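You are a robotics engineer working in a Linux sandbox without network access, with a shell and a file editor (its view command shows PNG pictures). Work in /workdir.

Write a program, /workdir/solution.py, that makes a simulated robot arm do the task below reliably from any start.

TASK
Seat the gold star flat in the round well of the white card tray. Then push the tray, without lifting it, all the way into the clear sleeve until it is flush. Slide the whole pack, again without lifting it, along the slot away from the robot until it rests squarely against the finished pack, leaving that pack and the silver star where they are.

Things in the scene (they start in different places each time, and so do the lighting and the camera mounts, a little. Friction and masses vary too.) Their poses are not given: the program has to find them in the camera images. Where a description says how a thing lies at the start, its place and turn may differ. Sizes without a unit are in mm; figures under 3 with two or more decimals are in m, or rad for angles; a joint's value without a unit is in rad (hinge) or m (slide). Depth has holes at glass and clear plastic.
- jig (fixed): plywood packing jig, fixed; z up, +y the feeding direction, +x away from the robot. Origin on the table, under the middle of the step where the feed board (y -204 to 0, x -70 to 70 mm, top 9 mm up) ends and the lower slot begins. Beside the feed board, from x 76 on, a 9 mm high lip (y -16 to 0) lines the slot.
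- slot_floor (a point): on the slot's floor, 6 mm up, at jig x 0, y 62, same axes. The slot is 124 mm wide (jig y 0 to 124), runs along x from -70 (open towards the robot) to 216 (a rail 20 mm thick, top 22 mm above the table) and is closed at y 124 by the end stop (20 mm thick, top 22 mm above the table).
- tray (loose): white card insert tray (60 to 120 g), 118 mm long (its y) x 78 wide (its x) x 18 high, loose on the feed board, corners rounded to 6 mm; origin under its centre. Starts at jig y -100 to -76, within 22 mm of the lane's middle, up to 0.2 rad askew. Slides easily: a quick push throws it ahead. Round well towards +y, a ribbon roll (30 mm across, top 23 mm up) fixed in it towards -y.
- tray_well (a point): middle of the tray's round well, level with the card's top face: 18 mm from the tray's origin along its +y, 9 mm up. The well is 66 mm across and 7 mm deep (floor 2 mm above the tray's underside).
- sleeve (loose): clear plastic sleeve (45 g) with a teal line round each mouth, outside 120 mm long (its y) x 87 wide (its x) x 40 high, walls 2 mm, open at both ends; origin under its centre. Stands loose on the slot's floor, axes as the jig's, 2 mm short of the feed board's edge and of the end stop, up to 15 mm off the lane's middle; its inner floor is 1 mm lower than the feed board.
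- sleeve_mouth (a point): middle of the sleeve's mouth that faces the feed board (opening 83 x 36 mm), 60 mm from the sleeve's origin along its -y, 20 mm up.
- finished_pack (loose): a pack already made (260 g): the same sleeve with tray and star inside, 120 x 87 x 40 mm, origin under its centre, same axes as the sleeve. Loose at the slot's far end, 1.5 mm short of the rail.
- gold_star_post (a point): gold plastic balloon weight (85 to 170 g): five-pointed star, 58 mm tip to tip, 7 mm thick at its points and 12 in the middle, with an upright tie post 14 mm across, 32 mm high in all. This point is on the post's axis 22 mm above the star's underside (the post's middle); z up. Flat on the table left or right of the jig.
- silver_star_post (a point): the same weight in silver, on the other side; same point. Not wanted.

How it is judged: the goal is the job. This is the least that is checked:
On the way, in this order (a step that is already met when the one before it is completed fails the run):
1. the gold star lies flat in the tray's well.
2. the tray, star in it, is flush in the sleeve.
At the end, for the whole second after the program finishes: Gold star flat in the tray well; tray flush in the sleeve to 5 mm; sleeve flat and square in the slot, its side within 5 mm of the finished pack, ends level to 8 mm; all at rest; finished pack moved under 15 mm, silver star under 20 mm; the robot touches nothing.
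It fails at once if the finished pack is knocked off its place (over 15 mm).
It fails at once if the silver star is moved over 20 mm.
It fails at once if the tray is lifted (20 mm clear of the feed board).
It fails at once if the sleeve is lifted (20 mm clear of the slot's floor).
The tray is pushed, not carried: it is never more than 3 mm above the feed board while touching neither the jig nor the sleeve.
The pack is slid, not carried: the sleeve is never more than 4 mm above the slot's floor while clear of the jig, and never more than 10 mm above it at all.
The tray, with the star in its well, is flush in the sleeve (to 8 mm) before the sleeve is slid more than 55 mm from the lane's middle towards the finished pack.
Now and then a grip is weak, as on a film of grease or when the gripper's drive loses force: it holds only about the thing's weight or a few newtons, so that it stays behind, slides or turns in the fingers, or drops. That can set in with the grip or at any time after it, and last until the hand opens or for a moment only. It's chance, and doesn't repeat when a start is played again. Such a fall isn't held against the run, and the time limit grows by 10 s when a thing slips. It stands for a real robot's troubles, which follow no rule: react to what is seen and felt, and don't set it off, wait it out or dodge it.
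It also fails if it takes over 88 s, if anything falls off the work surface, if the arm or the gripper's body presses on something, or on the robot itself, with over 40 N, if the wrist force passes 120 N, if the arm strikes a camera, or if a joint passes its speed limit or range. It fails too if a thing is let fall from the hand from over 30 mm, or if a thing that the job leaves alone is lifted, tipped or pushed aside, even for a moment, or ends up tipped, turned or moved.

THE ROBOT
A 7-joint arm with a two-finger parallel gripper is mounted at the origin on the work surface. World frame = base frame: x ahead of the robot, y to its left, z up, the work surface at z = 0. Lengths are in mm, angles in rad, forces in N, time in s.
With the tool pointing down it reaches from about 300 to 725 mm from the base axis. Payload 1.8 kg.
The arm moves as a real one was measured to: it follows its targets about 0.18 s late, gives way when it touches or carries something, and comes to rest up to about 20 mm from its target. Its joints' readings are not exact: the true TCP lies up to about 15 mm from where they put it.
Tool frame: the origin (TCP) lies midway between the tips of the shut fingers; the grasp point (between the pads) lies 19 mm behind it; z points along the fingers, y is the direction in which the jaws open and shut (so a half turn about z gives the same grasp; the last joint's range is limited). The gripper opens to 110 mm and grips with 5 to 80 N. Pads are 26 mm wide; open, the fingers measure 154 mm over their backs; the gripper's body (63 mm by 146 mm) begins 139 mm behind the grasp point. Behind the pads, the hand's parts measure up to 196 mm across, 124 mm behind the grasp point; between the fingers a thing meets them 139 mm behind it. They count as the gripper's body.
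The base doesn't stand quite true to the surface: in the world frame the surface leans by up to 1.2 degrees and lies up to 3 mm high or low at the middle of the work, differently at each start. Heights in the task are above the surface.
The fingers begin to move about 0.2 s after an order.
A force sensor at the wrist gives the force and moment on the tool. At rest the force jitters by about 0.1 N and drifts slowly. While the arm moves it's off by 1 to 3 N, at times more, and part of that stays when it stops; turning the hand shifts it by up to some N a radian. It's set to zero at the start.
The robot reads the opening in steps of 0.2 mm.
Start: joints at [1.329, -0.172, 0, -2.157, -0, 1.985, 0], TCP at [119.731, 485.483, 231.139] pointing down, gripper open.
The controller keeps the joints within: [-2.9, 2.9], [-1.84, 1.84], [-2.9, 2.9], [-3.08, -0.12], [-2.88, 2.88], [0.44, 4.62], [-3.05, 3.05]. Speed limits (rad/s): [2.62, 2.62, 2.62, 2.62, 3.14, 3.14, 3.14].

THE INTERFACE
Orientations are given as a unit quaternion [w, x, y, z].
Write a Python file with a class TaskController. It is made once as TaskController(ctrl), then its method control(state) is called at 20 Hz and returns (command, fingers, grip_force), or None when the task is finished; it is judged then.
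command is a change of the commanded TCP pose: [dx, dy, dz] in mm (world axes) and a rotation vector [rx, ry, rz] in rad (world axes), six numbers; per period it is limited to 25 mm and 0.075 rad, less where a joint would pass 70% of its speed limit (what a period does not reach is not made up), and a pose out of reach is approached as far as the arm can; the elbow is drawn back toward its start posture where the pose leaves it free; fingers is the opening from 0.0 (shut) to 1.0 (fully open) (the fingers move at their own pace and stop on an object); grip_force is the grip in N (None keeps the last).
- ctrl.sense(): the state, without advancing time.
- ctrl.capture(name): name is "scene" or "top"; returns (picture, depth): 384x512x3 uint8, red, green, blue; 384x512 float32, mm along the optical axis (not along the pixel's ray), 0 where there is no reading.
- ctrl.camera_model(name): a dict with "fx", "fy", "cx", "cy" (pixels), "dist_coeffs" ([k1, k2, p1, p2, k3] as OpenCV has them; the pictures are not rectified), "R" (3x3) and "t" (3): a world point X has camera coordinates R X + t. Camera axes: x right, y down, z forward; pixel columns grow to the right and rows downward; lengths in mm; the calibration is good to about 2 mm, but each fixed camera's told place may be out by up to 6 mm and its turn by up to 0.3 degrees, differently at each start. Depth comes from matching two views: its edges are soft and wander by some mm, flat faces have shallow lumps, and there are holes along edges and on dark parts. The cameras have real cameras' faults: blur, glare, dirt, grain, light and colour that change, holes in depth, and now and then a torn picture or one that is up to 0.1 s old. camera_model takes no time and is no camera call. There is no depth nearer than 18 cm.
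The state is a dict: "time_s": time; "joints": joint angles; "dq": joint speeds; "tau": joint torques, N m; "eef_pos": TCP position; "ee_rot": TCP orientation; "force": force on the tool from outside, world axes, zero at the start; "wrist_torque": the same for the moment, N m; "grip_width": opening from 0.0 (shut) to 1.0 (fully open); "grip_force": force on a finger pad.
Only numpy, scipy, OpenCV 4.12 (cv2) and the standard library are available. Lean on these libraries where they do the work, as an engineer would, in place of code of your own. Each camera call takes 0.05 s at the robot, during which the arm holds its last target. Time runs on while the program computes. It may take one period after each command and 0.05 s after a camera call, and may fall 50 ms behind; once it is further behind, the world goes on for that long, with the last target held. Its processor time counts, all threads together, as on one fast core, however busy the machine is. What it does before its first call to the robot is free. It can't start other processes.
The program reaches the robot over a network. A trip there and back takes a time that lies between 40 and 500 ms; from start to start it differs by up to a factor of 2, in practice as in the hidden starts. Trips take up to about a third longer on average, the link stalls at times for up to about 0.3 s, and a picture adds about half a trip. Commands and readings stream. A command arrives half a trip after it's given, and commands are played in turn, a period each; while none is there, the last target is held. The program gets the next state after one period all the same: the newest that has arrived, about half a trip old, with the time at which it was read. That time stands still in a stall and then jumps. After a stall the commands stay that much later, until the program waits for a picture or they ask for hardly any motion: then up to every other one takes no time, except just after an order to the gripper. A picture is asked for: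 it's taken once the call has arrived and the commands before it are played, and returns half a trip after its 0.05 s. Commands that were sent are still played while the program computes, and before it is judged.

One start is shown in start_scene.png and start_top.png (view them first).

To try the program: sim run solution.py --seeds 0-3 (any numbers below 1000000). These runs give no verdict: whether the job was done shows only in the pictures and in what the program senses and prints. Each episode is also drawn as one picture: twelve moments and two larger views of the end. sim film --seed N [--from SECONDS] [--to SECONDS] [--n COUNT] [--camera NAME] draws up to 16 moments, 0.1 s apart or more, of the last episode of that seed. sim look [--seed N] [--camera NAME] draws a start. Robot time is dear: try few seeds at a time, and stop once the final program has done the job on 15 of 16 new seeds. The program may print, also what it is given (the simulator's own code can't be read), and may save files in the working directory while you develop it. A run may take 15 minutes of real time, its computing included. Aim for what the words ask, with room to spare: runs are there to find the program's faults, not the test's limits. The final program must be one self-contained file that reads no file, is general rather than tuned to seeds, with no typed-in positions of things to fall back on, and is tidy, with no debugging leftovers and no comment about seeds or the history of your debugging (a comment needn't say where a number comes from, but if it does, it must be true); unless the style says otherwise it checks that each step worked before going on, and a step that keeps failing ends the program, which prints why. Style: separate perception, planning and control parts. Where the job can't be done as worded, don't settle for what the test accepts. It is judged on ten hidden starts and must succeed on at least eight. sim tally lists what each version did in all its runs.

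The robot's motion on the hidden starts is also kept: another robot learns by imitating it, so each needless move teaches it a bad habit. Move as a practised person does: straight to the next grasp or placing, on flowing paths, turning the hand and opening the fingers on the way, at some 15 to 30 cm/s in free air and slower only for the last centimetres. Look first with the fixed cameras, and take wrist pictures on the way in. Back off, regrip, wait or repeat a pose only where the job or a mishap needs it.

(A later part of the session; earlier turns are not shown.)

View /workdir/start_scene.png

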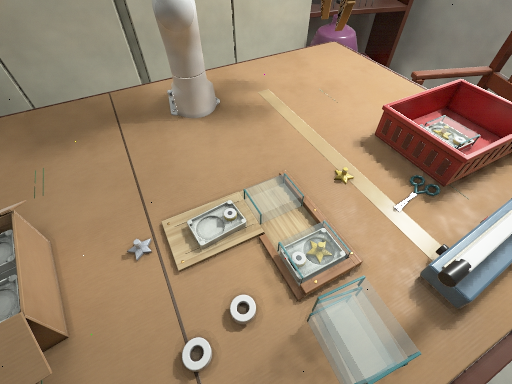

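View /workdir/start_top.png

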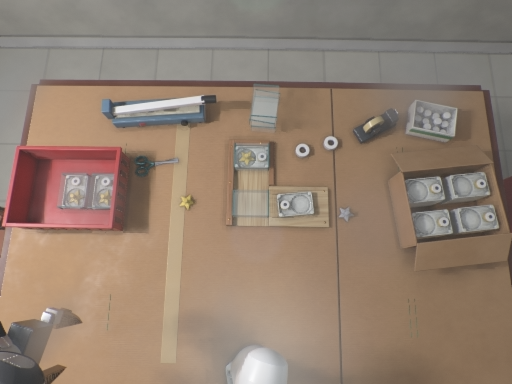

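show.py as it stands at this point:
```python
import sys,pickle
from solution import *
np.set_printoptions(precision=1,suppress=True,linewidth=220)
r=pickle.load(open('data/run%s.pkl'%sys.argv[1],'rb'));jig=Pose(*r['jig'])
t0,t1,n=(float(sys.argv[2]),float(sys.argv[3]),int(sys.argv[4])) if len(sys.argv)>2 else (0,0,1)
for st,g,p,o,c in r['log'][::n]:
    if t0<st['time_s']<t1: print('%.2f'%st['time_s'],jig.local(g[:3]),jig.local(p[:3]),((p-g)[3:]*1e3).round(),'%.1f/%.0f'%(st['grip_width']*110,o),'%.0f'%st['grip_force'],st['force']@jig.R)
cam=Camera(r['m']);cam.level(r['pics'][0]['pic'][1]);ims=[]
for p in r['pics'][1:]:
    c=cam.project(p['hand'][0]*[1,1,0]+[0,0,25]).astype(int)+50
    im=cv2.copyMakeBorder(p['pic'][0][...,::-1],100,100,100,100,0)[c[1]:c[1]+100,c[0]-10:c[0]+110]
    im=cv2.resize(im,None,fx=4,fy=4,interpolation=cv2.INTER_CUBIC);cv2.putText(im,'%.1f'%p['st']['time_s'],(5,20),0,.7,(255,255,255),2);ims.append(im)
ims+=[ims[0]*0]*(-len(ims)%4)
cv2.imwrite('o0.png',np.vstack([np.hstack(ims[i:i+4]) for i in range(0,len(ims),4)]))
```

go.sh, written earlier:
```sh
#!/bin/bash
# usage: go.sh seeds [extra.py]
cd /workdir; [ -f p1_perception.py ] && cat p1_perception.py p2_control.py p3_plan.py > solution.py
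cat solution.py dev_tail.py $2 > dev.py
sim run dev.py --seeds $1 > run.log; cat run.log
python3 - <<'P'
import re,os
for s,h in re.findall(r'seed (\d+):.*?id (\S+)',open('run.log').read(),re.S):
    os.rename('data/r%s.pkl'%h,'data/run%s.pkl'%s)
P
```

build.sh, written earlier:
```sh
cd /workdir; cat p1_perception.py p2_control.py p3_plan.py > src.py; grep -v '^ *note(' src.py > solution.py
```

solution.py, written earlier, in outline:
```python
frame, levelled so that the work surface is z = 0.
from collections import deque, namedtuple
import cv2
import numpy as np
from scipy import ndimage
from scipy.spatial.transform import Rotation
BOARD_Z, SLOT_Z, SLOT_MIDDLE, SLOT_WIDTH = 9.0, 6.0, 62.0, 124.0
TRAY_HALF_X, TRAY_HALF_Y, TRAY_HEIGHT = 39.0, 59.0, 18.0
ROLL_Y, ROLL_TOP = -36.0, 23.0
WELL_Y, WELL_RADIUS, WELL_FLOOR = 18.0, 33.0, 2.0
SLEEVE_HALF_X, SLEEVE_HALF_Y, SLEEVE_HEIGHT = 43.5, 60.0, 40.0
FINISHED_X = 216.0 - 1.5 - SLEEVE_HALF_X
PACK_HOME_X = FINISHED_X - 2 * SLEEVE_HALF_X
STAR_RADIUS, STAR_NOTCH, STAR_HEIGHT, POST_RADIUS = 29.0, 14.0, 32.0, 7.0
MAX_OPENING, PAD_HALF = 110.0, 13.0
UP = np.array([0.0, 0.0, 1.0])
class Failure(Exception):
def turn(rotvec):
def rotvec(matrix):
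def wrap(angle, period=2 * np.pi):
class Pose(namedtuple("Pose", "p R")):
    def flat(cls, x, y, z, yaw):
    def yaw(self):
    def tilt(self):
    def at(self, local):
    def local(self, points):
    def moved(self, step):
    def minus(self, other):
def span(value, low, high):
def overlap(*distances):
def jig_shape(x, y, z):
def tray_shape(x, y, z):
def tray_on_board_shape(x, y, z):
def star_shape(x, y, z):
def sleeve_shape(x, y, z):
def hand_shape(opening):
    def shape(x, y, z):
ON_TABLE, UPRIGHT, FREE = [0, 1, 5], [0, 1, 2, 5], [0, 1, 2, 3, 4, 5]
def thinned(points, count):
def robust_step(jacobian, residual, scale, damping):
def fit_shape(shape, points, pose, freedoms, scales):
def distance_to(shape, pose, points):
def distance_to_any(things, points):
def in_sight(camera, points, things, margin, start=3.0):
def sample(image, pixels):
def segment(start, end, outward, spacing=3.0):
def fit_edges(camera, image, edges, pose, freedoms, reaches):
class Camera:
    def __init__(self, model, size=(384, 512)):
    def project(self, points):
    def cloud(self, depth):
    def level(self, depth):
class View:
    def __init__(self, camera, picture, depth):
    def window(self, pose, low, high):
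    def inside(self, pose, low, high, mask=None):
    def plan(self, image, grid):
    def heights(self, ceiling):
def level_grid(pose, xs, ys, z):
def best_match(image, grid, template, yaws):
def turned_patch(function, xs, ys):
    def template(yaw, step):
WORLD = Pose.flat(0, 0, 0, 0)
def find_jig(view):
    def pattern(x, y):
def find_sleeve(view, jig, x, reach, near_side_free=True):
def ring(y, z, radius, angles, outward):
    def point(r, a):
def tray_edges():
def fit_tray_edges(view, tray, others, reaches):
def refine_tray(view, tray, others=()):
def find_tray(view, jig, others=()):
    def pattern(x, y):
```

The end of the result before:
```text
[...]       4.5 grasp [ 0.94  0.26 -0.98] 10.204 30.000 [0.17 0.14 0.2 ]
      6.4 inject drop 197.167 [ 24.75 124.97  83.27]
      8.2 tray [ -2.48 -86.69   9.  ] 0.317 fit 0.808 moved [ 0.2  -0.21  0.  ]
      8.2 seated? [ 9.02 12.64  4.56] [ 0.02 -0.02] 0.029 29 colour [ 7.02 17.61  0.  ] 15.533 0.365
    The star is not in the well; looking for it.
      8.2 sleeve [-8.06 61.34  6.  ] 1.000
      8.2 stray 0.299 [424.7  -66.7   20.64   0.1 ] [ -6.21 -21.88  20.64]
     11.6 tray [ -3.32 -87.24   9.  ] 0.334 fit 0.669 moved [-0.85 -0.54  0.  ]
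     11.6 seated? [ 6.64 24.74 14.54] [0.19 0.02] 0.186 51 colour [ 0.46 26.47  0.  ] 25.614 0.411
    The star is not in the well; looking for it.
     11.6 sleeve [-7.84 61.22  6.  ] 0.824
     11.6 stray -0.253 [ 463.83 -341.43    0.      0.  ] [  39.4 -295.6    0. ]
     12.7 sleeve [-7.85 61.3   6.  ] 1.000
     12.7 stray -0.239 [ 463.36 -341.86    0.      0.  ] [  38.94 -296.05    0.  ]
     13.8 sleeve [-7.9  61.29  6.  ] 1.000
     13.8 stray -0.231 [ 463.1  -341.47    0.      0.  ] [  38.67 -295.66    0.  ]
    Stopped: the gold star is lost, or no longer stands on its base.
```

```bash
cd /workdir; python3 show.py 17 9.6 11.6 2; python3 - <<'E'
import pickle
from solution import *
r=pickle.load(open('data/run17.pkl','rb'));cam=Camera(r['m']);cam.level(r['pics'][0]['pic'][1]);ims=[]
for p in r['pics'][2:6]:
    v=View(cam,*p['pic']);c=cam.project([425,-67,30]).astype(int)-[32,34];sl=np.s_[c[1]:c[1]+56,c[0]:c[0]+64]
    ims.append(np.vstack([cv2.resize(I,None,fx=7,fy=7,interpolation=cv2.INTER_NEAREST) for I in(p['pic'][0][sl][...,::-1],cv2.applyColorMap(np.clip(v.points[sl][...,2]*v.valid[sl]*4,0,255).astype(np.uint8),cv2.COLORMAP_TURBO))]))
cv2.imwrite('o0.png',np.hstack(ims))
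E
```

View /workdir/o0.png

```text
9.75 [ -5.8 -19.6  75.6] [ -5.7 -19.2  78.4] [ 1. -1. -5.] 44.0/44 0 [ 0.2 -0.  -0.1]
9.85 [ -6.  -19.9  70.2] [ -5.6 -19.1  78.4] [ 2. -1. -5.] 44.0/44 0 [0.2 0.  0. ]
9.96 [ -6.1 -20.2  62. ] [ -5.3 -19.2  77.3] [ 3. -2. -6.] 44.0/44 0 [ 0.2 -0.5  0.6]
10.06 [ -6.2 -20.4  53.8] [ -4.7 -19.5  73.2] [ 2. -6. -5.] 44.0/44 0 [-0.2  0.4  0.5]
10.15 [ -6.3 -20.4  46.5] [ -4.4 -19.8  66.5] [ 1. -8. -4.] 44.0/44 0 [-0.1  0.6  0. ]
10.25 [ -6.3 -20.4  40.3] [ -5.  -20.   58.1] [ 1. -6. -3.] 44.0/44 0 [ 0.2  0.  -0.1]
10.35 [ -6.3 -20.4  36.7] [ -5.7 -20.   50.2] [ 1. -4. -3.] 44.0/44 0 [-0.6 -0.2  0.7]
10.45 [ -6.3 -20.4  35.6] [ -5.7 -20.1  44. ] [ 1. -3. -3.] 44.0/44 10 [-4.  -0.8 16.2]
10.56 [ -6.3 -20.4  35.6] [ -4.9 -20.2  44.8] [ 2. -6. -1.] 44.0/44 3 [-1.2  0.   6.9]
10.65 [ -6.3 -20.4  35.6] [ -4.9 -20.1  44.8] [ 2. -6. -1.] 44.0/44 3 [-1.6 -0.2  6.4]
10.75 [ -6.3 -20.4  36.9] [ -5.  -20.1  44.8] [ 2. -6. -1.] 44.0/44 3 [-1.2 -0.2  6.6]
10.85 [ -6.3 -20.4  43.2] [ -5.  -20.1  44.8] [ 1. -5. -1.] 44.0/44 3 [-0.9 -0.3  6.5]
10.95 [ -6.3 -20.4  52.1] [ -5.1 -20.1  45. ] [ 1. -5. -1.] 44.0/44 3 [-0.1 -0.1  5.2]
11.05 [ -6.3 -20.4  56.5] [ -6.8 -19.9  46.2] [ 1. -0. -2.] 44.0/44 0 [0.3 0.2 0.2]
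11.16 [ -6.3 -20.4  57. ] [-10.7 -19.5  48.5] [ 3. 11. -2.] 44.0/44 0 [ 0.1 -0.1  0.1]
11.26 [ -6.3 -20.4  57. ] [-11.2 -19.8  50.1] [ 3. 13. -2.] 44.0/44 0 [-0.   0.   0.2]
11.35 [ -6.3 -20.4  57. ] [-10.2 -20.   50.7] [ 2. 11. -2.] 44.0/44 0 [ 0.1 -0.4 -0.3]
11.45 [ -6.3 -20.4  57. ] [ -8.5 -20.3  51.6] [ 2.  8. -2.] 44.0/44 0 [ 0.1 -0.4  0.1]
11.55 [ -6.3 -20.4  57. ] [ -7.  -20.5  52.5] [ 1.  5. -2.] 44.0/44 0 [ 0.1 -0.1  0.1]
```

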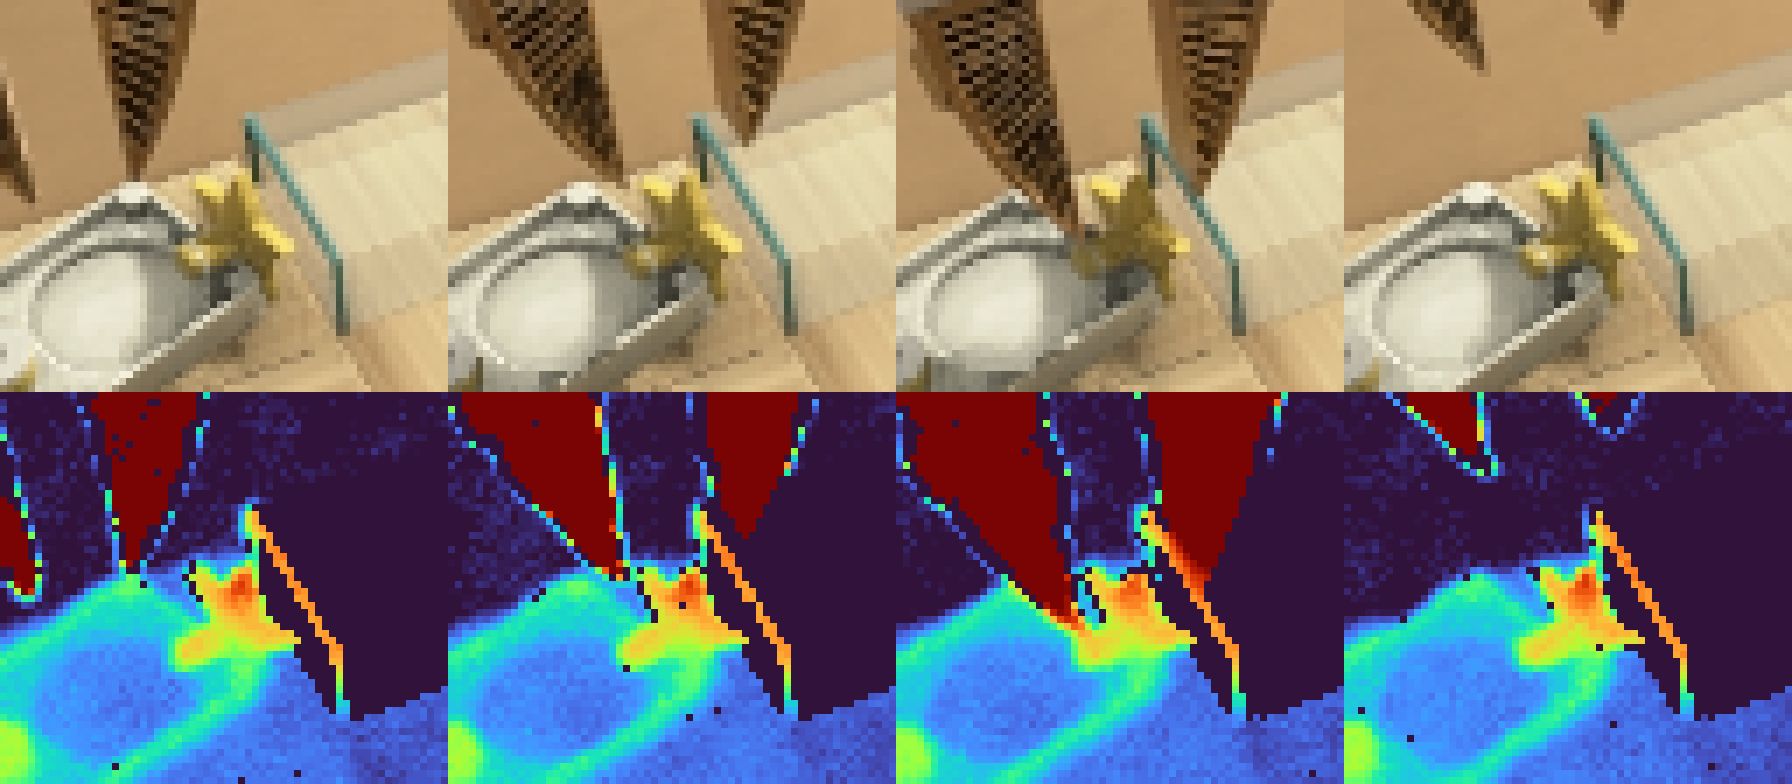

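```bash
cd /workdir && wc -l p1_perception.py p2_control.py p3_plan.py && cat p1_perception.py
```

```bash
cd /workdir && cat p2_control.py; cat build.sh go.sh dev_tail.py drop.py
```

```bash
cd /workdir && cat p3_plan.py
```

```text
  537 p1_perception.py
  300 p2_control.py
  502 p3_plan.py
 1339 total
"""Seat the gold star in the tray, push the tray into the sleeve, slide the pack home.

The file has three parts: perception (poses from the scene camera), control (smooth motion of a
soft, sticky arm) and planning (the steps of the job, each with its check).
Lengths are in mm, angles in rad. Poses are given in the table frame: the scene camera's world
frame, levelled so that the work surface is z = 0.
"""
from collections import deque, namedtuple

import cv2
import numpy as np
from scipy import ndimage
from scipy.spatial.transform import Rotation

# ------------------------------------------------------------------------------------------------
# Sizes and small geometry
# ------------------------------------------------------------------------------------------------
BOARD_Z, SLOT_Z, SLOT_MIDDLE, SLOT_WIDTH = 9.0, 6.0, 62.0, 124.0
TRAY_HALF_X, TRAY_HALF_Y, TRAY_HEIGHT = 39.0, 59.0, 18.0
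ROLL_Y, ROLL_TOP = -36.0, 23.0
WELL_Y, WELL_RADIUS, WELL_FLOOR = 18.0, 33.0, 2.0
SLEEVE_HALF_X, SLEEVE_HALF_Y, SLEEVE_HEIGHT = 43.5, 60.0, 40.0
FINISHED_X = 216.0 - 1.5 - SLEEVE_HALF_X
PACK_HOME_X = FINISHED_X - 2 * SLEEVE_HALF_X
STAR_RADIUS, STAR_NOTCH, STAR_HEIGHT, POST_RADIUS = 29.0, 14.0, 32.0, 7.0
MAX_OPENING, PAD_HALF = 110.0, 13.0
UP = np.array([0.0, 0.0, 1.0])


class Failure(Exception):
    """A step of the job that cannot be completed."""


def turn(rotvec):
    return Rotation.from_rotvec(rotvec).as_matrix()


def rotvec(matrix):
    return Rotation.from_matrix(matrix).as_rotvec()


def wrap(angle, period=2 * np.pi):
    return (angle + period / 2) % period - period / 2


class Pose(namedtuple("Pose", "p R")):
    """A rigid frame: its origin and its axes."""

    @classmethod
    def flat(cls, x, y, z, yaw):
        return cls(np.array([x, y, z], float), turn(UP * yaw))

    @property
    def yaw(self):
        return np.arctan2(self.R[1, 0], self.R[0, 0])

    @property
    def tilt(self):
        return np.arccos(min(1.0, self.R[2, 2]))

    def at(self, local):
        return np.asarray(local, float) @ self.R.T + self.p

    def local(self, points):
        return (np.asarray(points, float) - self.p) @ self.R

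    def moved(self, step):
        """Shifted by step[:3] and turned about its own origin by the rotation vector step[3:]."""
        return Pose(self.p + step[:3], turn(step[3:]) @ self.R)

    def minus(self, other):
        return np.r_[self.p - other.p, rotvec(self.R @ other.R.T)]


# ------------------------------------------------------------------------------------------------
# Perception: shapes, as signed distances in each thing's own frame
# ------------------------------------------------------------------------------------------------
def span(value, low, high):
    return np.maximum(low - value, value - high)


def overlap(*distances):
    """Distance to the intersection of slabs that stand at right angles to each other."""
    outside = np.sqrt(sum(np.maximum(d, 0.0) ** 2 for d in distances))
    return outside + np.minimum(np.maximum.reduce(distances), 0.0)


def jig_shape(x, y, z):
    boxes = [(-70, 70, -204, 0, BOARD_Z), (76, 236, -16, 0, BOARD_Z), (-70, 216, 0, 124, SLOT_Z),
             (216, 236, 0, 124, 22), (-70, 236, 124, 144, 22)]
    parts = [overlap(span(x, x0, x1), span(y, y0, y1), z - top) for x0, x1, y0, y1, top in boxes]
    return np.minimum.reduce(parts + [z])


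def tray_shape(x, y, z):
    outline = overlap(np.abs(x) - TRAY_HALF_X + 6, np.abs(y) - TRAY_HALF_Y + 6) - 6
    rim = overlap(span(outline, -3.0, 0), z - TRAY_HEIGHT)
    corners = overlap(np.hypot(np.abs(x) - TRAY_HALF_X + 6, np.abs(y) - TRAY_HALF_Y + 6) - 6,
                      z - TRAY_HEIGHT)
    card = overlap(np.maximum(outline, WELL_RADIUS - np.hypot(x, y - WELL_Y)), z - 9)
    floor = overlap(outline, z - WELL_FLOOR)
    roll = overlap(np.hypot(x, y - ROLL_Y) - 15, z - 23)
    return np.minimum.reduce([rim, corners, card, floor, roll])


def tray_on_board_shape(x, y, z):
    return np.minimum(tray_shape(x, y, z), z)


def star_shape(x, y, z):
    radius = np.hypot(x, y)
    angle = np.abs(wrap(np.arctan2(y, x), 2 * np.pi / 5))
    u, v = radius * np.cos(angle) - STAR_RADIUS, radius * np.sin(angle)
    eu, ev = STAR_NOTCH * np.cos(np.pi / 5) - STAR_RADIUS, STAR_NOTCH * np.sin(np.pi / 5)
    along = np.clip((u * eu + v * ev) / (eu * eu + ev * ev), 0, 1)
    outline = np.hypot(u - along * eu, v - along * ev) * np.sign(u * ev - v * eu)
    body = overlap(outline, span(z, 0, 12 - 5 * np.minimum(radius / STAR_RADIUS, 1)))
    return np.minimum(body, overlap(radius - POST_RADIUS, span(z, 0, STAR_HEIGHT)))


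def sleeve_shape(x, y, z):
    return overlap(np.abs(x) - SLEEVE_HALF_X, np.abs(y) - SLEEVE_HALF_Y, span(z, 0, SLEEVE_HEIGHT))


def hand_shape(opening):
    def shape(x, y, z):
        x, y = np.abs(x), np.abs(y)
        out = y - opening / 2
        body = overlap(x - 24, y - 70, span(z, -231.3, -163))
        mount = overlap(x - 14.3, span(out, 13, 40.5), span(z, -145.7, -122.4))
        back = 0.92 * (out - np.interp(-z, [0, 48, 83, 122], [1, 21.5, 34.4, 37]))
        finger = overlap(x - 12, np.maximum(-out, back), span(z, -122.4, 0))
        return np.minimum.reduce([body, mount, finger])
    return shape


# ------------------------------------------------------------------------------------------------
# Perception: fitting
# ------------------------------------------------------------------------------------------------
ON_TABLE, UPRIGHT, FREE = [0, 1, 5], [0, 1, 2, 5], [0, 1, 2, 3, 4, 5]


def thinned(points, count):
    return points[np.linspace(0, len(points) - 1, min(count, len(points))).astype(int)]


def robust_step(jacobian, residual, scale, damping):
    weight = 1 / (1 + (residual / scale) ** 2) ** 2
    normal = jacobian.T @ (jacobian * weight[:, None]) + np.diag(damping)
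    return -np.linalg.solve(normal, jacobian.T @ (weight * residual))


def fit_shape(shape, points, pose, freedoms, scales):
    """Move a shape onto depth points, trusting fewer of the far ones in each round."""
    nudges = np.vstack([np.zeros(3), 0.5 * np.eye(3)])[:, None]
    damping = np.array([0.5, 0.5, 0.5, 500, 500, 500])[freedoms]
    for scale in scales:
        distance = shape(*(pose.local(points) + nudges).transpose(2, 0, 1))
        normal = 2 * (distance[1:] - distance[0]).T @ pose.R.T
        jacobian = -np.c_[normal, np.cross(points - pose.p, normal)]
        step = np.zeros(6)
        step[freedoms] = robust_step(jacobian[:, freedoms], distance[0], scale, damping)
        pose = pose.moved(step)
    return pose


def distance_to(shape, pose, points):
    return shape(*pose.local(points).T)


def distance_to_any(things, points):
    """Distance to the nearest of several (shape, pose) pairs."""
    return np.minimum.reduce([distance_to(shape, pose, points) for shape, pose in things])


def in_sight(camera, points, things, margin, start=3.0):
    """Which points the camera sees past the given things, with a margin."""
    towards = camera.pose.p - points
    towards /= np.linalg.norm(towards, axis=1)[:, None]
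    steps = start + np.r_[np.arange(0, 40, 3.0), np.arange(40, 330, 8.0)]
    rays = points + steps[:, None, None] * towards
    return distance_to_any(things, rays.reshape(-1, 3)).reshape(len(steps), -1).min(0) > margin


def sample(image, pixels):
    return ndimage.map_coordinates(image, [pixels[..., 1], pixels[..., 0]], order=1, mode="nearest")


def segment(start, end, outward, spacing=3.0):
    """Points along an edge, and for each a point just outside it."""
    count = max(2, int(np.linalg.norm(np.subtract(end, start)) / spacing))
    points = np.linspace(start, end, count)
    return np.stack([points, points + (points[1] - points[0]) * 0.1, points + outward], 1)


def fit_edges(camera, image, edges, pose, freedoms, reaches):
    """Move a thing's edges onto the steps of an image that is higher outside them.

    Returns the pose and the share of the edge points that then lie on a step.
    """
    damping = np.array([0.02, 0.02, 0.02, 20, 20, 20])[freedoms]
    for reach in reaches:
        world = pose.at(edges)
        pixel, ahead, outside = camera.project(world).transpose(1, 0, 2)
        normal = (ahead - pixel)[:, ::-1] * [1, -1]
        normal *= np.sign(np.sum(normal * (outside - pixel), 1))[:, None]
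        normal /= np.linalg.norm(normal, axis=1)[:, None]
        offsets = np.arange(-reach - 0.75, reach + 0.8, 0.25)
        profile = sample(image, pixel[:, None] + offsets[:, None] * normal[:, None])
        rise = np.maximum(profile[:, 6:] - profile[:, :-6], 0)
        peak = rise.max(1)
        crest = np.maximum(rise - 0.7 * peak[:, None], 0) + 1e-12
        found = crest @ offsets[3:-3] / crest.sum(1)
        clear = peak > 0.3 * np.percentile(peak, 75)
        shifted = camera.project(world[:, :1] + np.eye(3)) - pixel[:, None]
        slope = np.einsum("nij,nj->ni", shifted, normal)
        jacobian = np.c_[slope, np.cross(world[:, 0] - pose.p, slope)]
        step = np.zeros(6)
        step[freedoms] = robust_step(jacobian[clear][:, freedoms], -found[clear], 0.6 * reach, damping)
        pose = pose.moved(step)
    return pose, np.mean(clear & (np.abs(found) < 0.8))


# ------------------------------------------------------------------------------------------------
# Perception: the camera and its pictures
# ------------------------------------------------------------------------------------------------
class Camera:
    def __init__(self, model, size=(384, 512)):
        self.matrix = np.array([[model["fx"], 0, model["cx"]], [0, model["fy"], model["cy"]], [0, 0, 1]])
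        self.distortion = np.asarray(model["dist_coeffs"], float)
        axes = np.asarray(model["R"]).T
        self.pose = Pose(-axes @ np.asarray(model["t"]), axes)
        rows, columns = np.indices(size)
        pixels = np.dstack([columns, rows]).reshape(-1, 1, 2).astype(np.float32)
        rays = cv2.undistortPoints(pixels, self.matrix, self.distortion).reshape(*size, 2)
        self.rays = np.dstack([rays, np.ones(size)]).astype(np.float32)

    def project(self, points):
        local = self.pose.local(points)
        x, y = local[..., 0] / local[..., 2], local[..., 1] / local[..., 2]
        k1, k2, p1, p2, k3 = self.distortion
        r2 = x * x + y * y
        radial = 1 + r2 * (k1 + r2 * (k2 + r2 * k3))
        u = x * radial + 2 * p1 * x * y + p2 * (r2 + 2 * x * x)
        v = y * radial + 2 * p2 * x * y + p1 * (r2 + 2 * y * y)
        return np.stack([u, v], -1) * np.diag(self.matrix)[:2] + self.matrix[:2, 2]

    def cloud(self, depth):
        return cv2.transform(self.rays * depth[..., None], np.c_[self.pose.R, self.pose.p])

    def level(self, depth):
        """Find the work surface, re-express the camera in its frame and return that frame."""
        points = self.cloud(depth)[::3, ::3][depth[::3, ::3] > 0].astype(float)
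        x, y, z = points.T
        points = points[(span(x, 280, 740) < 0) & (np.abs(y) < 420) & (np.abs(z) < 35)]
        if len(points) < 500:
            raise Failure("the work surface is not seen")
        design = np.c_[points[:, :2], np.ones(len(points))]
        plane = np.linalg.lstsq(design, points[:, 2], rcond=None)[0]
        for scale in (8, 6, 4, 3, 3, 3):
            plane += robust_step(design, design @ plane - points[:, 2], scale, np.zeros(3))
        table = Pose(UP * plane[2], turn([plane[1], -plane[0], 0]))
        self.pose = Pose(table.local(self.pose.p), table.R.T @ self.pose.R)
        return table


class View:
    """One picture, with its depth turned into points in the table frame."""

    def __init__(self, camera, picture, depth):
        self.camera, self.depth = camera, depth
        self.colour = picture.astype(np.float32)
        self.points = camera.cloud(depth)
        self.valid = depth > 0
        self.holes = (~self.valid).astype(np.float32)
        kernel = np.ones((3, 3), np.uint8)
        jump = cv2.dilate(depth, kernel) - cv2.erode(np.where(self.valid, depth, 1e4).astype(np.float32), kernel)
        self.solid = self.valid & (jump < 0.035 * depth)

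    def window(self, pose, low, high):
        """The slice of the picture that shows a box in a thing's frame."""
        corners = np.array(np.meshgrid(*zip(low, high))).reshape(3, -1).T
        pixels = self.camera.project(pose.at(corners))
        (u0, v0), (u1, v1) = np.maximum([pixels.min(0), pixels.max(0) + 2], 0).astype(int)
        return np.s_[v0:v1, u0:u1]

    def inside(self, pose, low, high, mask=None):
        """The depth points within a box in a thing's frame."""
        window = self.window(pose, low, high)
        points = self.points[window][(self.valid if mask is None else mask)[window]].astype(float)
        local = pose.local(points)
        return points[np.all((local > low) & (local < high), axis=1)]

    def plan(self, image, grid):
        """An image resampled on a level grid of points, as if seen from straight above."""
        pixels = self.camera.project(grid).astype(np.float32)
        return cv2.remap(image, pixels[..., 0], pixels[..., 1], cv2.INTER_LINEAR)

    def heights(self, ceiling):
        z = np.clip(self.points[..., 2], 0, ceiling) * self.valid
        weight = cv2.blur(self.valid.astype(np.float32), (3, 3))
        return np.where(self.valid, z, cv2.blur(z, (3, 3)) / np.maximum(weight, 0.1))


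def level_grid(pose, xs, ys, z):
    x, y = np.meshgrid(xs, ys, indexing="ij")
    return pose.at(np.dstack([x, y, np.full_like(x, z)]))


def best_match(image, grid, template, yaws):
    """Where and at which yaw template(x, y) is most like a plan image, by squared difference."""
    step = np.linalg.norm(grid[1, 0] - grid[0, 0])
    best = (np.inf, None, None)
    for yaw in yaws:
        patch, (row, column) = template(yaw, step)
        cost = cv2.matchTemplate(image, patch.astype(np.float32), cv2.TM_CCORR)
        _, score, _, (u, v) = cv2.minMaxLoc(cost)
        if -score < best[0]:
            best = (-score, grid[v + row, u + column], yaw)
    return best[1], best[2]


def turned_patch(function, xs, ys):
    """A template maker for a function of a thing's own x and y, over the given extent."""
    def template(yaw, step):
        x, y = np.meshgrid(np.arange(xs[0], xs[1], step), np.arange(ys[0], ys[1], step), indexing="ij")
        c, s = np.cos(yaw), np.sin(yaw)
        return function(c * x + s * y, c * y - s * x), (round(-xs[0] / step), round(-ys[0] / step))
    return template


# ------------------------------------------------------------------------------------------------
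# Perception: the things
# ------------------------------------------------------------------------------------------------
WORLD = Pose.flat(0, 0, 0, 0)


def find_jig(view):
    """The jig, first by its feed board and the depth holes of its two sleeves, then by its shape."""
    def pattern(x, y):
        board = overlap(np.abs(x) - 70, span(y, -204, 0))
        slot = overlap(span(x, -60, 230), span(y, 0, 144))
        sleeves = overlap(np.minimum(np.abs(x), np.abs(x - FINISHED_X)) - 44, span(y, 2, 122))
        raised = (board < 0) * 1.0 - ((board > 0) & (board < 24) & (slot > 16))
        return np.dstack([raised, 1.0 * (sleeves < 0) - ((sleeves > 16) & (sleeves < 40))])

    xs, ys = np.arange(180, 960, 6.0), np.arange(-480, 440, 6.0)
    grid = level_grid(WORLD, xs, ys, BOARD_Z)
    image = np.dstack([view.plan(view.heights(BOARD_Z) / BOARD_Z, grid),
                       view.plan(view.holes, level_grid(WORLD, xs, ys, 26.0))]) - 0.5
    origin, yaw = best_match(image, grid, turned_patch(pattern, (-156, 294), (-252, 252)),
                             np.arange(-0.48, 0.5, 0.06))
    jig = Pose.flat(origin[0], origin[1], 0, yaw)
    points = view.inside(jig, (-95, -230, -10), (260, 170, 26))
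    x, y, z = jig.local(points).T
    points = points[((y > 0) | (z < BOARD_Z + 3)) & (z > 1.5)]
    if len(points) < 1000:
        raise Failure("the jig is not seen")
    return fit_shape(jig_shape, thinned(points, 2500), jig, ON_TABLE, (10, 8, 6, 4, 3, 3))


def find_sleeve(view, jig, x, reach, near_side_free=True):
    """The sleeve within `reach` pixels of jig x, and how well it fits (0 to 1).

    The hole that it leaves in the depth gives its long sides, the teal lines give its ends.
    """
    half_x, half_y, top = SLEEVE_HALF_X, SLEEVE_HALF_Y, SLEEVE_HEIGHT
    sides = [segment((-half_x, 8 - half_y, top), (-half_x, half_y - 8, top), (-1, 0, 0))]
    if near_side_free:
        sides.append(segment((half_x, 8 - half_y, 0), (half_x, half_y - 8, 0), (1, 0, 0)))
    ends = [segment((5 - half_x, end * half_y, top), (half_x - 5, end * half_y, top), (0, end, 0))
            for end in (-1, 1)]
    sleeve = Pose(jig.at([x, SLOT_MIDDLE, SLOT_Z]), jig.R)
    not_hole = 1 - cv2.blur(view.holes, (3, 3))
    sleeve, fit = fit_edges(view.camera, not_hole, np.vstack(sides), sleeve, ON_TABLE, (reach, reach, 3, 2, 2))
    not_teal = np.log((view.colour[..., 0] + 8) / (view.colour[..., 1] + 8))
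    by_ends, _ = fit_edges(view.camera, not_teal, np.vstack(ends), sleeve, [1], (2, 1.5))
    return Pose(sleeve.at([0, sleeve.local(by_ends.p)[1], 0]), sleeve.R), fit


def ring(y, z, radius, angles, outward):
    """Edge points on a circle about the tray's long axis; see segment()."""
    def point(r, a):
        return np.c_[r * np.cos(a), y + r * np.sin(a), np.full(len(a), z)]
    return np.stack([point(radius, angles), point(radius, angles + 0.02), point(radius + outward, angles)], 1)


def tray_edges():
    """Where the tray is lighter than what lies beside it: the top of its rim and of the ribbon roll."""
    x, y, z = TRAY_HALF_X, TRAY_HALF_Y, TRAY_HEIGHT
    around = np.linspace(0, 2 * np.pi, 20, endpoint=False)
    edges = [ring(ROLL_Y, ROLL_TOP, 15, around, 1), ring(ROLL_Y, ROLL_TOP, 6, around, -1)]
    for side in (-1, 1):
        edges.append(segment((side * x, 5 - y, z), (side * x, y - 5, z), (side, 0, 0)))
        edges.append(segment((5 - x, side * y, z), (x - 5, side * y, z), (0, side, 0)))
    return np.vstack(edges)


def fit_tray_edges(view, tray, others, reaches):
    edges = tray_edges()
    if others:
        edges = edges[in_sight(view.camera, tray.at(edges[:, 0]), others, 3.0)]
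    if len(edges) < 30:
        return tray, 0.0
    return fit_edges(view.camera, -np.log(view.colour[..., 2] + 10), edges, tray, ON_TABLE, reaches)


def refine_tray(view, tray, others=()):
    """The tray near a known pose, by depth and then by its edges, and how well it fits (0 to 1)."""
    points = view.inside(tray, (-55, -75, 1), (55, 75, 27))
    if others:
        points = points[distance_to_any(others, points) > 4]
    if len(points) < 100:
        return tray, 0.0
    tray = fit_shape(tray_on_board_shape, thinned(points, 1200), tray, ON_TABLE, (8, 6, 4, 3, 3, 3))
    return fit_tray_edges(view, tray, others, (2, 1.5, 1.5))


def find_tray(view, jig, others=()):
    """The tray, at any yaw on the feed board."""
    def pattern(x, y):
        outline = overlap(np.abs(x) - TRAY_HALF_X, np.abs(y) - TRAY_HALF_Y)
        height = np.select([outline > 0, outline > -6, np.hypot(x, y - ROLL_Y) < 15, np.hypot(x, y - WELL_Y) < 30],
                           [0, 15, 23, WELL_FLOOR], 9)
        return (height - 7.0) * (outline < 12)

    grid = level_grid(jig, np.arange(-132, 133, 3.0), np.arange(-270, 40, 3.0), BOARD_Z + 14)
    height = view.points[..., 2] - BOARD_Z
    image = view.plan(np.where(view.valid & (height < 27), np.maximum(height, 0), 0), grid) - 7
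    origin, yaw = best_match(image, grid, turned_patch(pattern, (-81, 82), (-81, 82)),
                             np.linspace(-np.pi, np.pi, 48, endpoint=False))
    return refine_tray(view, Pose.flat(origin[0], origin[1], BOARD_Z, jig.yaw + yaw), others)


def well_of(tray):
    """The middle of the well's floor."""
    return Pose(tray.at([0, WELL_Y, WELL_FLOOR]), tray.R)


def find_hand(view, guess, opening, rough):
    """The hand near where the arm believes it is, or None if it does not fit."""
    shape = hand_shape(opening)
    points = view.inside(guess, (-55, -120, -245), (55, 120, -25), view.solid)
    points = thinned(points[points[:, 2] > 55], 1200)
    if len(points) < 300:
        return None
    hand = guess
    if rough:
        away = (guess.p - view.camera.pose.p) / np.linalg.norm(guess.p - view.camera.pose.p)
        hand = fit_shape(shape, points, Pose(guess.p + 10 * away, guess.R), [0, 1, 2], (20, 15, 12, 10))
    hand = fit_shape(shape, points, hand, FREE, (8, 6, 4, 3, 3, 3))
    error = hand.minus(guess)
    fits = np.mean(np.abs(distance_to(shape, hand, points)) < 2.5) > 0.55
    return hand if fits and np.linalg.norm(error[:3]) < 32 and np.linalg.norm(error[3:]) < 0.1 else None


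def goldness(colour):
    """Green over blue: about 0 on silver and card, 0.3 on the table and 0.6 on gold."""
    return np.log((colour[..., 1] + 8) / (colour[..., 2] + 8))


def star_edges(camera, star):
    """The star's outline in the picture: the foot of the sides that face the camera, the top of the others."""
    eye = star.local(camera.pose.p)[:2]
    edges = []
    for tip_angle in np.arange(5) * 2 * np.pi / 5:
        tip = STAR_RADIUS * np.array([np.cos(tip_angle), np.sin(tip_angle)])
        for side in (-1, 1):
            angle = tip_angle + side * np.pi / 5
            along = tip - STAR_NOTCH * np.array([np.cos(angle), np.sin(angle)])
            outward = side * np.array([-along[1], along[0]]) / np.linalg.norm(along)
            z = 0 if np.dot(eye - tip, outward) > 0 else 7
            edges.append(segment((*(tip - 0.8 * along), z), (*(tip - 0.1 * along), z), (*outward, 0), 1.8))
    return np.vstack(edges)


def fit_star(view, guess, others, freedoms):
    """The star near a pose of unknown yaw, by depth, and the number of points that lie on it."""
    points = view.inside(guess, (-42, -42, -14), (42, 42, 46))
    points = points[distance_to_any(others, points) > 2.5]
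    if len(points) < 20:
        return guess, 0

    def support(pose):
        on_top = pose.local(points)[:, 2] > 4
        return np.sum(on_top / (1 + (distance_to(star_shape, pose, points) / 1.5) ** 2))

    upright = [axis for axis in freedoms if axis in UPRIGHT]
    starts = [Pose(guess.p - drop * UP, turn(UP * yaw))
              for drop in ((0, 9) if 2 in freedoms else (0,)) for yaw in np.arange(4) * np.pi / 10]
    star = max((fit_shape(star_shape, points, start, upright, (10, 8, 6, 4, 3)) for start in starts), key=support)
    star = fit_shape(star_shape, points, star, freedoms, (3, 3, 2.5, 2.5))
    return star, int(np.sum(np.abs(distance_to(star_shape, star, points)) < 2.5))


def sharpen_star(view, rough, others):
    """The star's place at a known height, by its outline against the card, and how well it fits (0 to 1)."""
    not_gold = -goldness(view.colour)
    best = (rough, 0.0)
    for yaw in np.array([0, 1, -1, 2, -2]) * 2 * np.pi / 25:
        star, fit = Pose(rough.p, rough.R @ turn(UP * yaw)), 0.0
        for reaches in ((3, 2), (1.5, 1.5)):
            edges = star_edges(view.camera, star)
            outside = star.at(edges[:, 0] + 2.5 * (edges[:, 2] - edges[:, 0]))
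            edges = edges[in_sight(view.camera, outside, [(star_shape, star), *others], 1.0)]
            if len(edges) >= 20:
                star, fit = fit_edges(view.camera, not_gold, edges, star, ON_TABLE, reaches)
        best = max(best, (star, fit), key=lambda found: found[1])
        if best[1] > 0.7:
            break
    return best


def find_stars(view, known):
    """The stars that stand out from the known things, as (goldness over the table's, pose), gold first."""
    x, y, z = view.points.transpose(2, 0, 1)
    mask = view.valid & (span(x, 280, 730) < 0) & (np.abs(y) < 520) & (z > 15)
    mask[mask] = distance_to_any(known, view.points[mask].astype(float)) > 7
    _, labels, boxes, _ = cv2.connectedComponentsWithStats(mask.astype(np.uint8))
    gold = goldness(view.colour)
    table_gold = np.median(gold[view.valid & (np.abs(z) < 3)])
    stars = []
    for label in 1 + np.flatnonzero(span(boxes[1:, cv2.CC_STAT_AREA], 8, 900) < 0):
        u, v, width, height, _ = boxes[label]
        window = np.s_[v:v + height, u:u + width]
        blob = labels[window] == label
        points = view.points[window][blob].astype(float)
        top = np.percentile(points[:, 2], 90)
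        if not 25 < top < 88 or np.ptp(points[:, :2], axis=0).max() > 75:
            continue
        head = points[points[:, 2] > top - 4].mean(0)
        star, support = fit_star(view, Pose.flat(*head[:2], top + 1 - STAR_HEIGHT, 0), known, FREE)
        if star.p[2] < 2.5:
            star, support = fit_star(view, Pose.flat(*head[:2], 0, 0), known, ON_TABLE)
        if support > 25 and star.tilt < 0.7:
            stars.append((np.median(gold[window][blob]) - table_gold, star))
    return sorted(stars, key=lambda found: -found[0])
```

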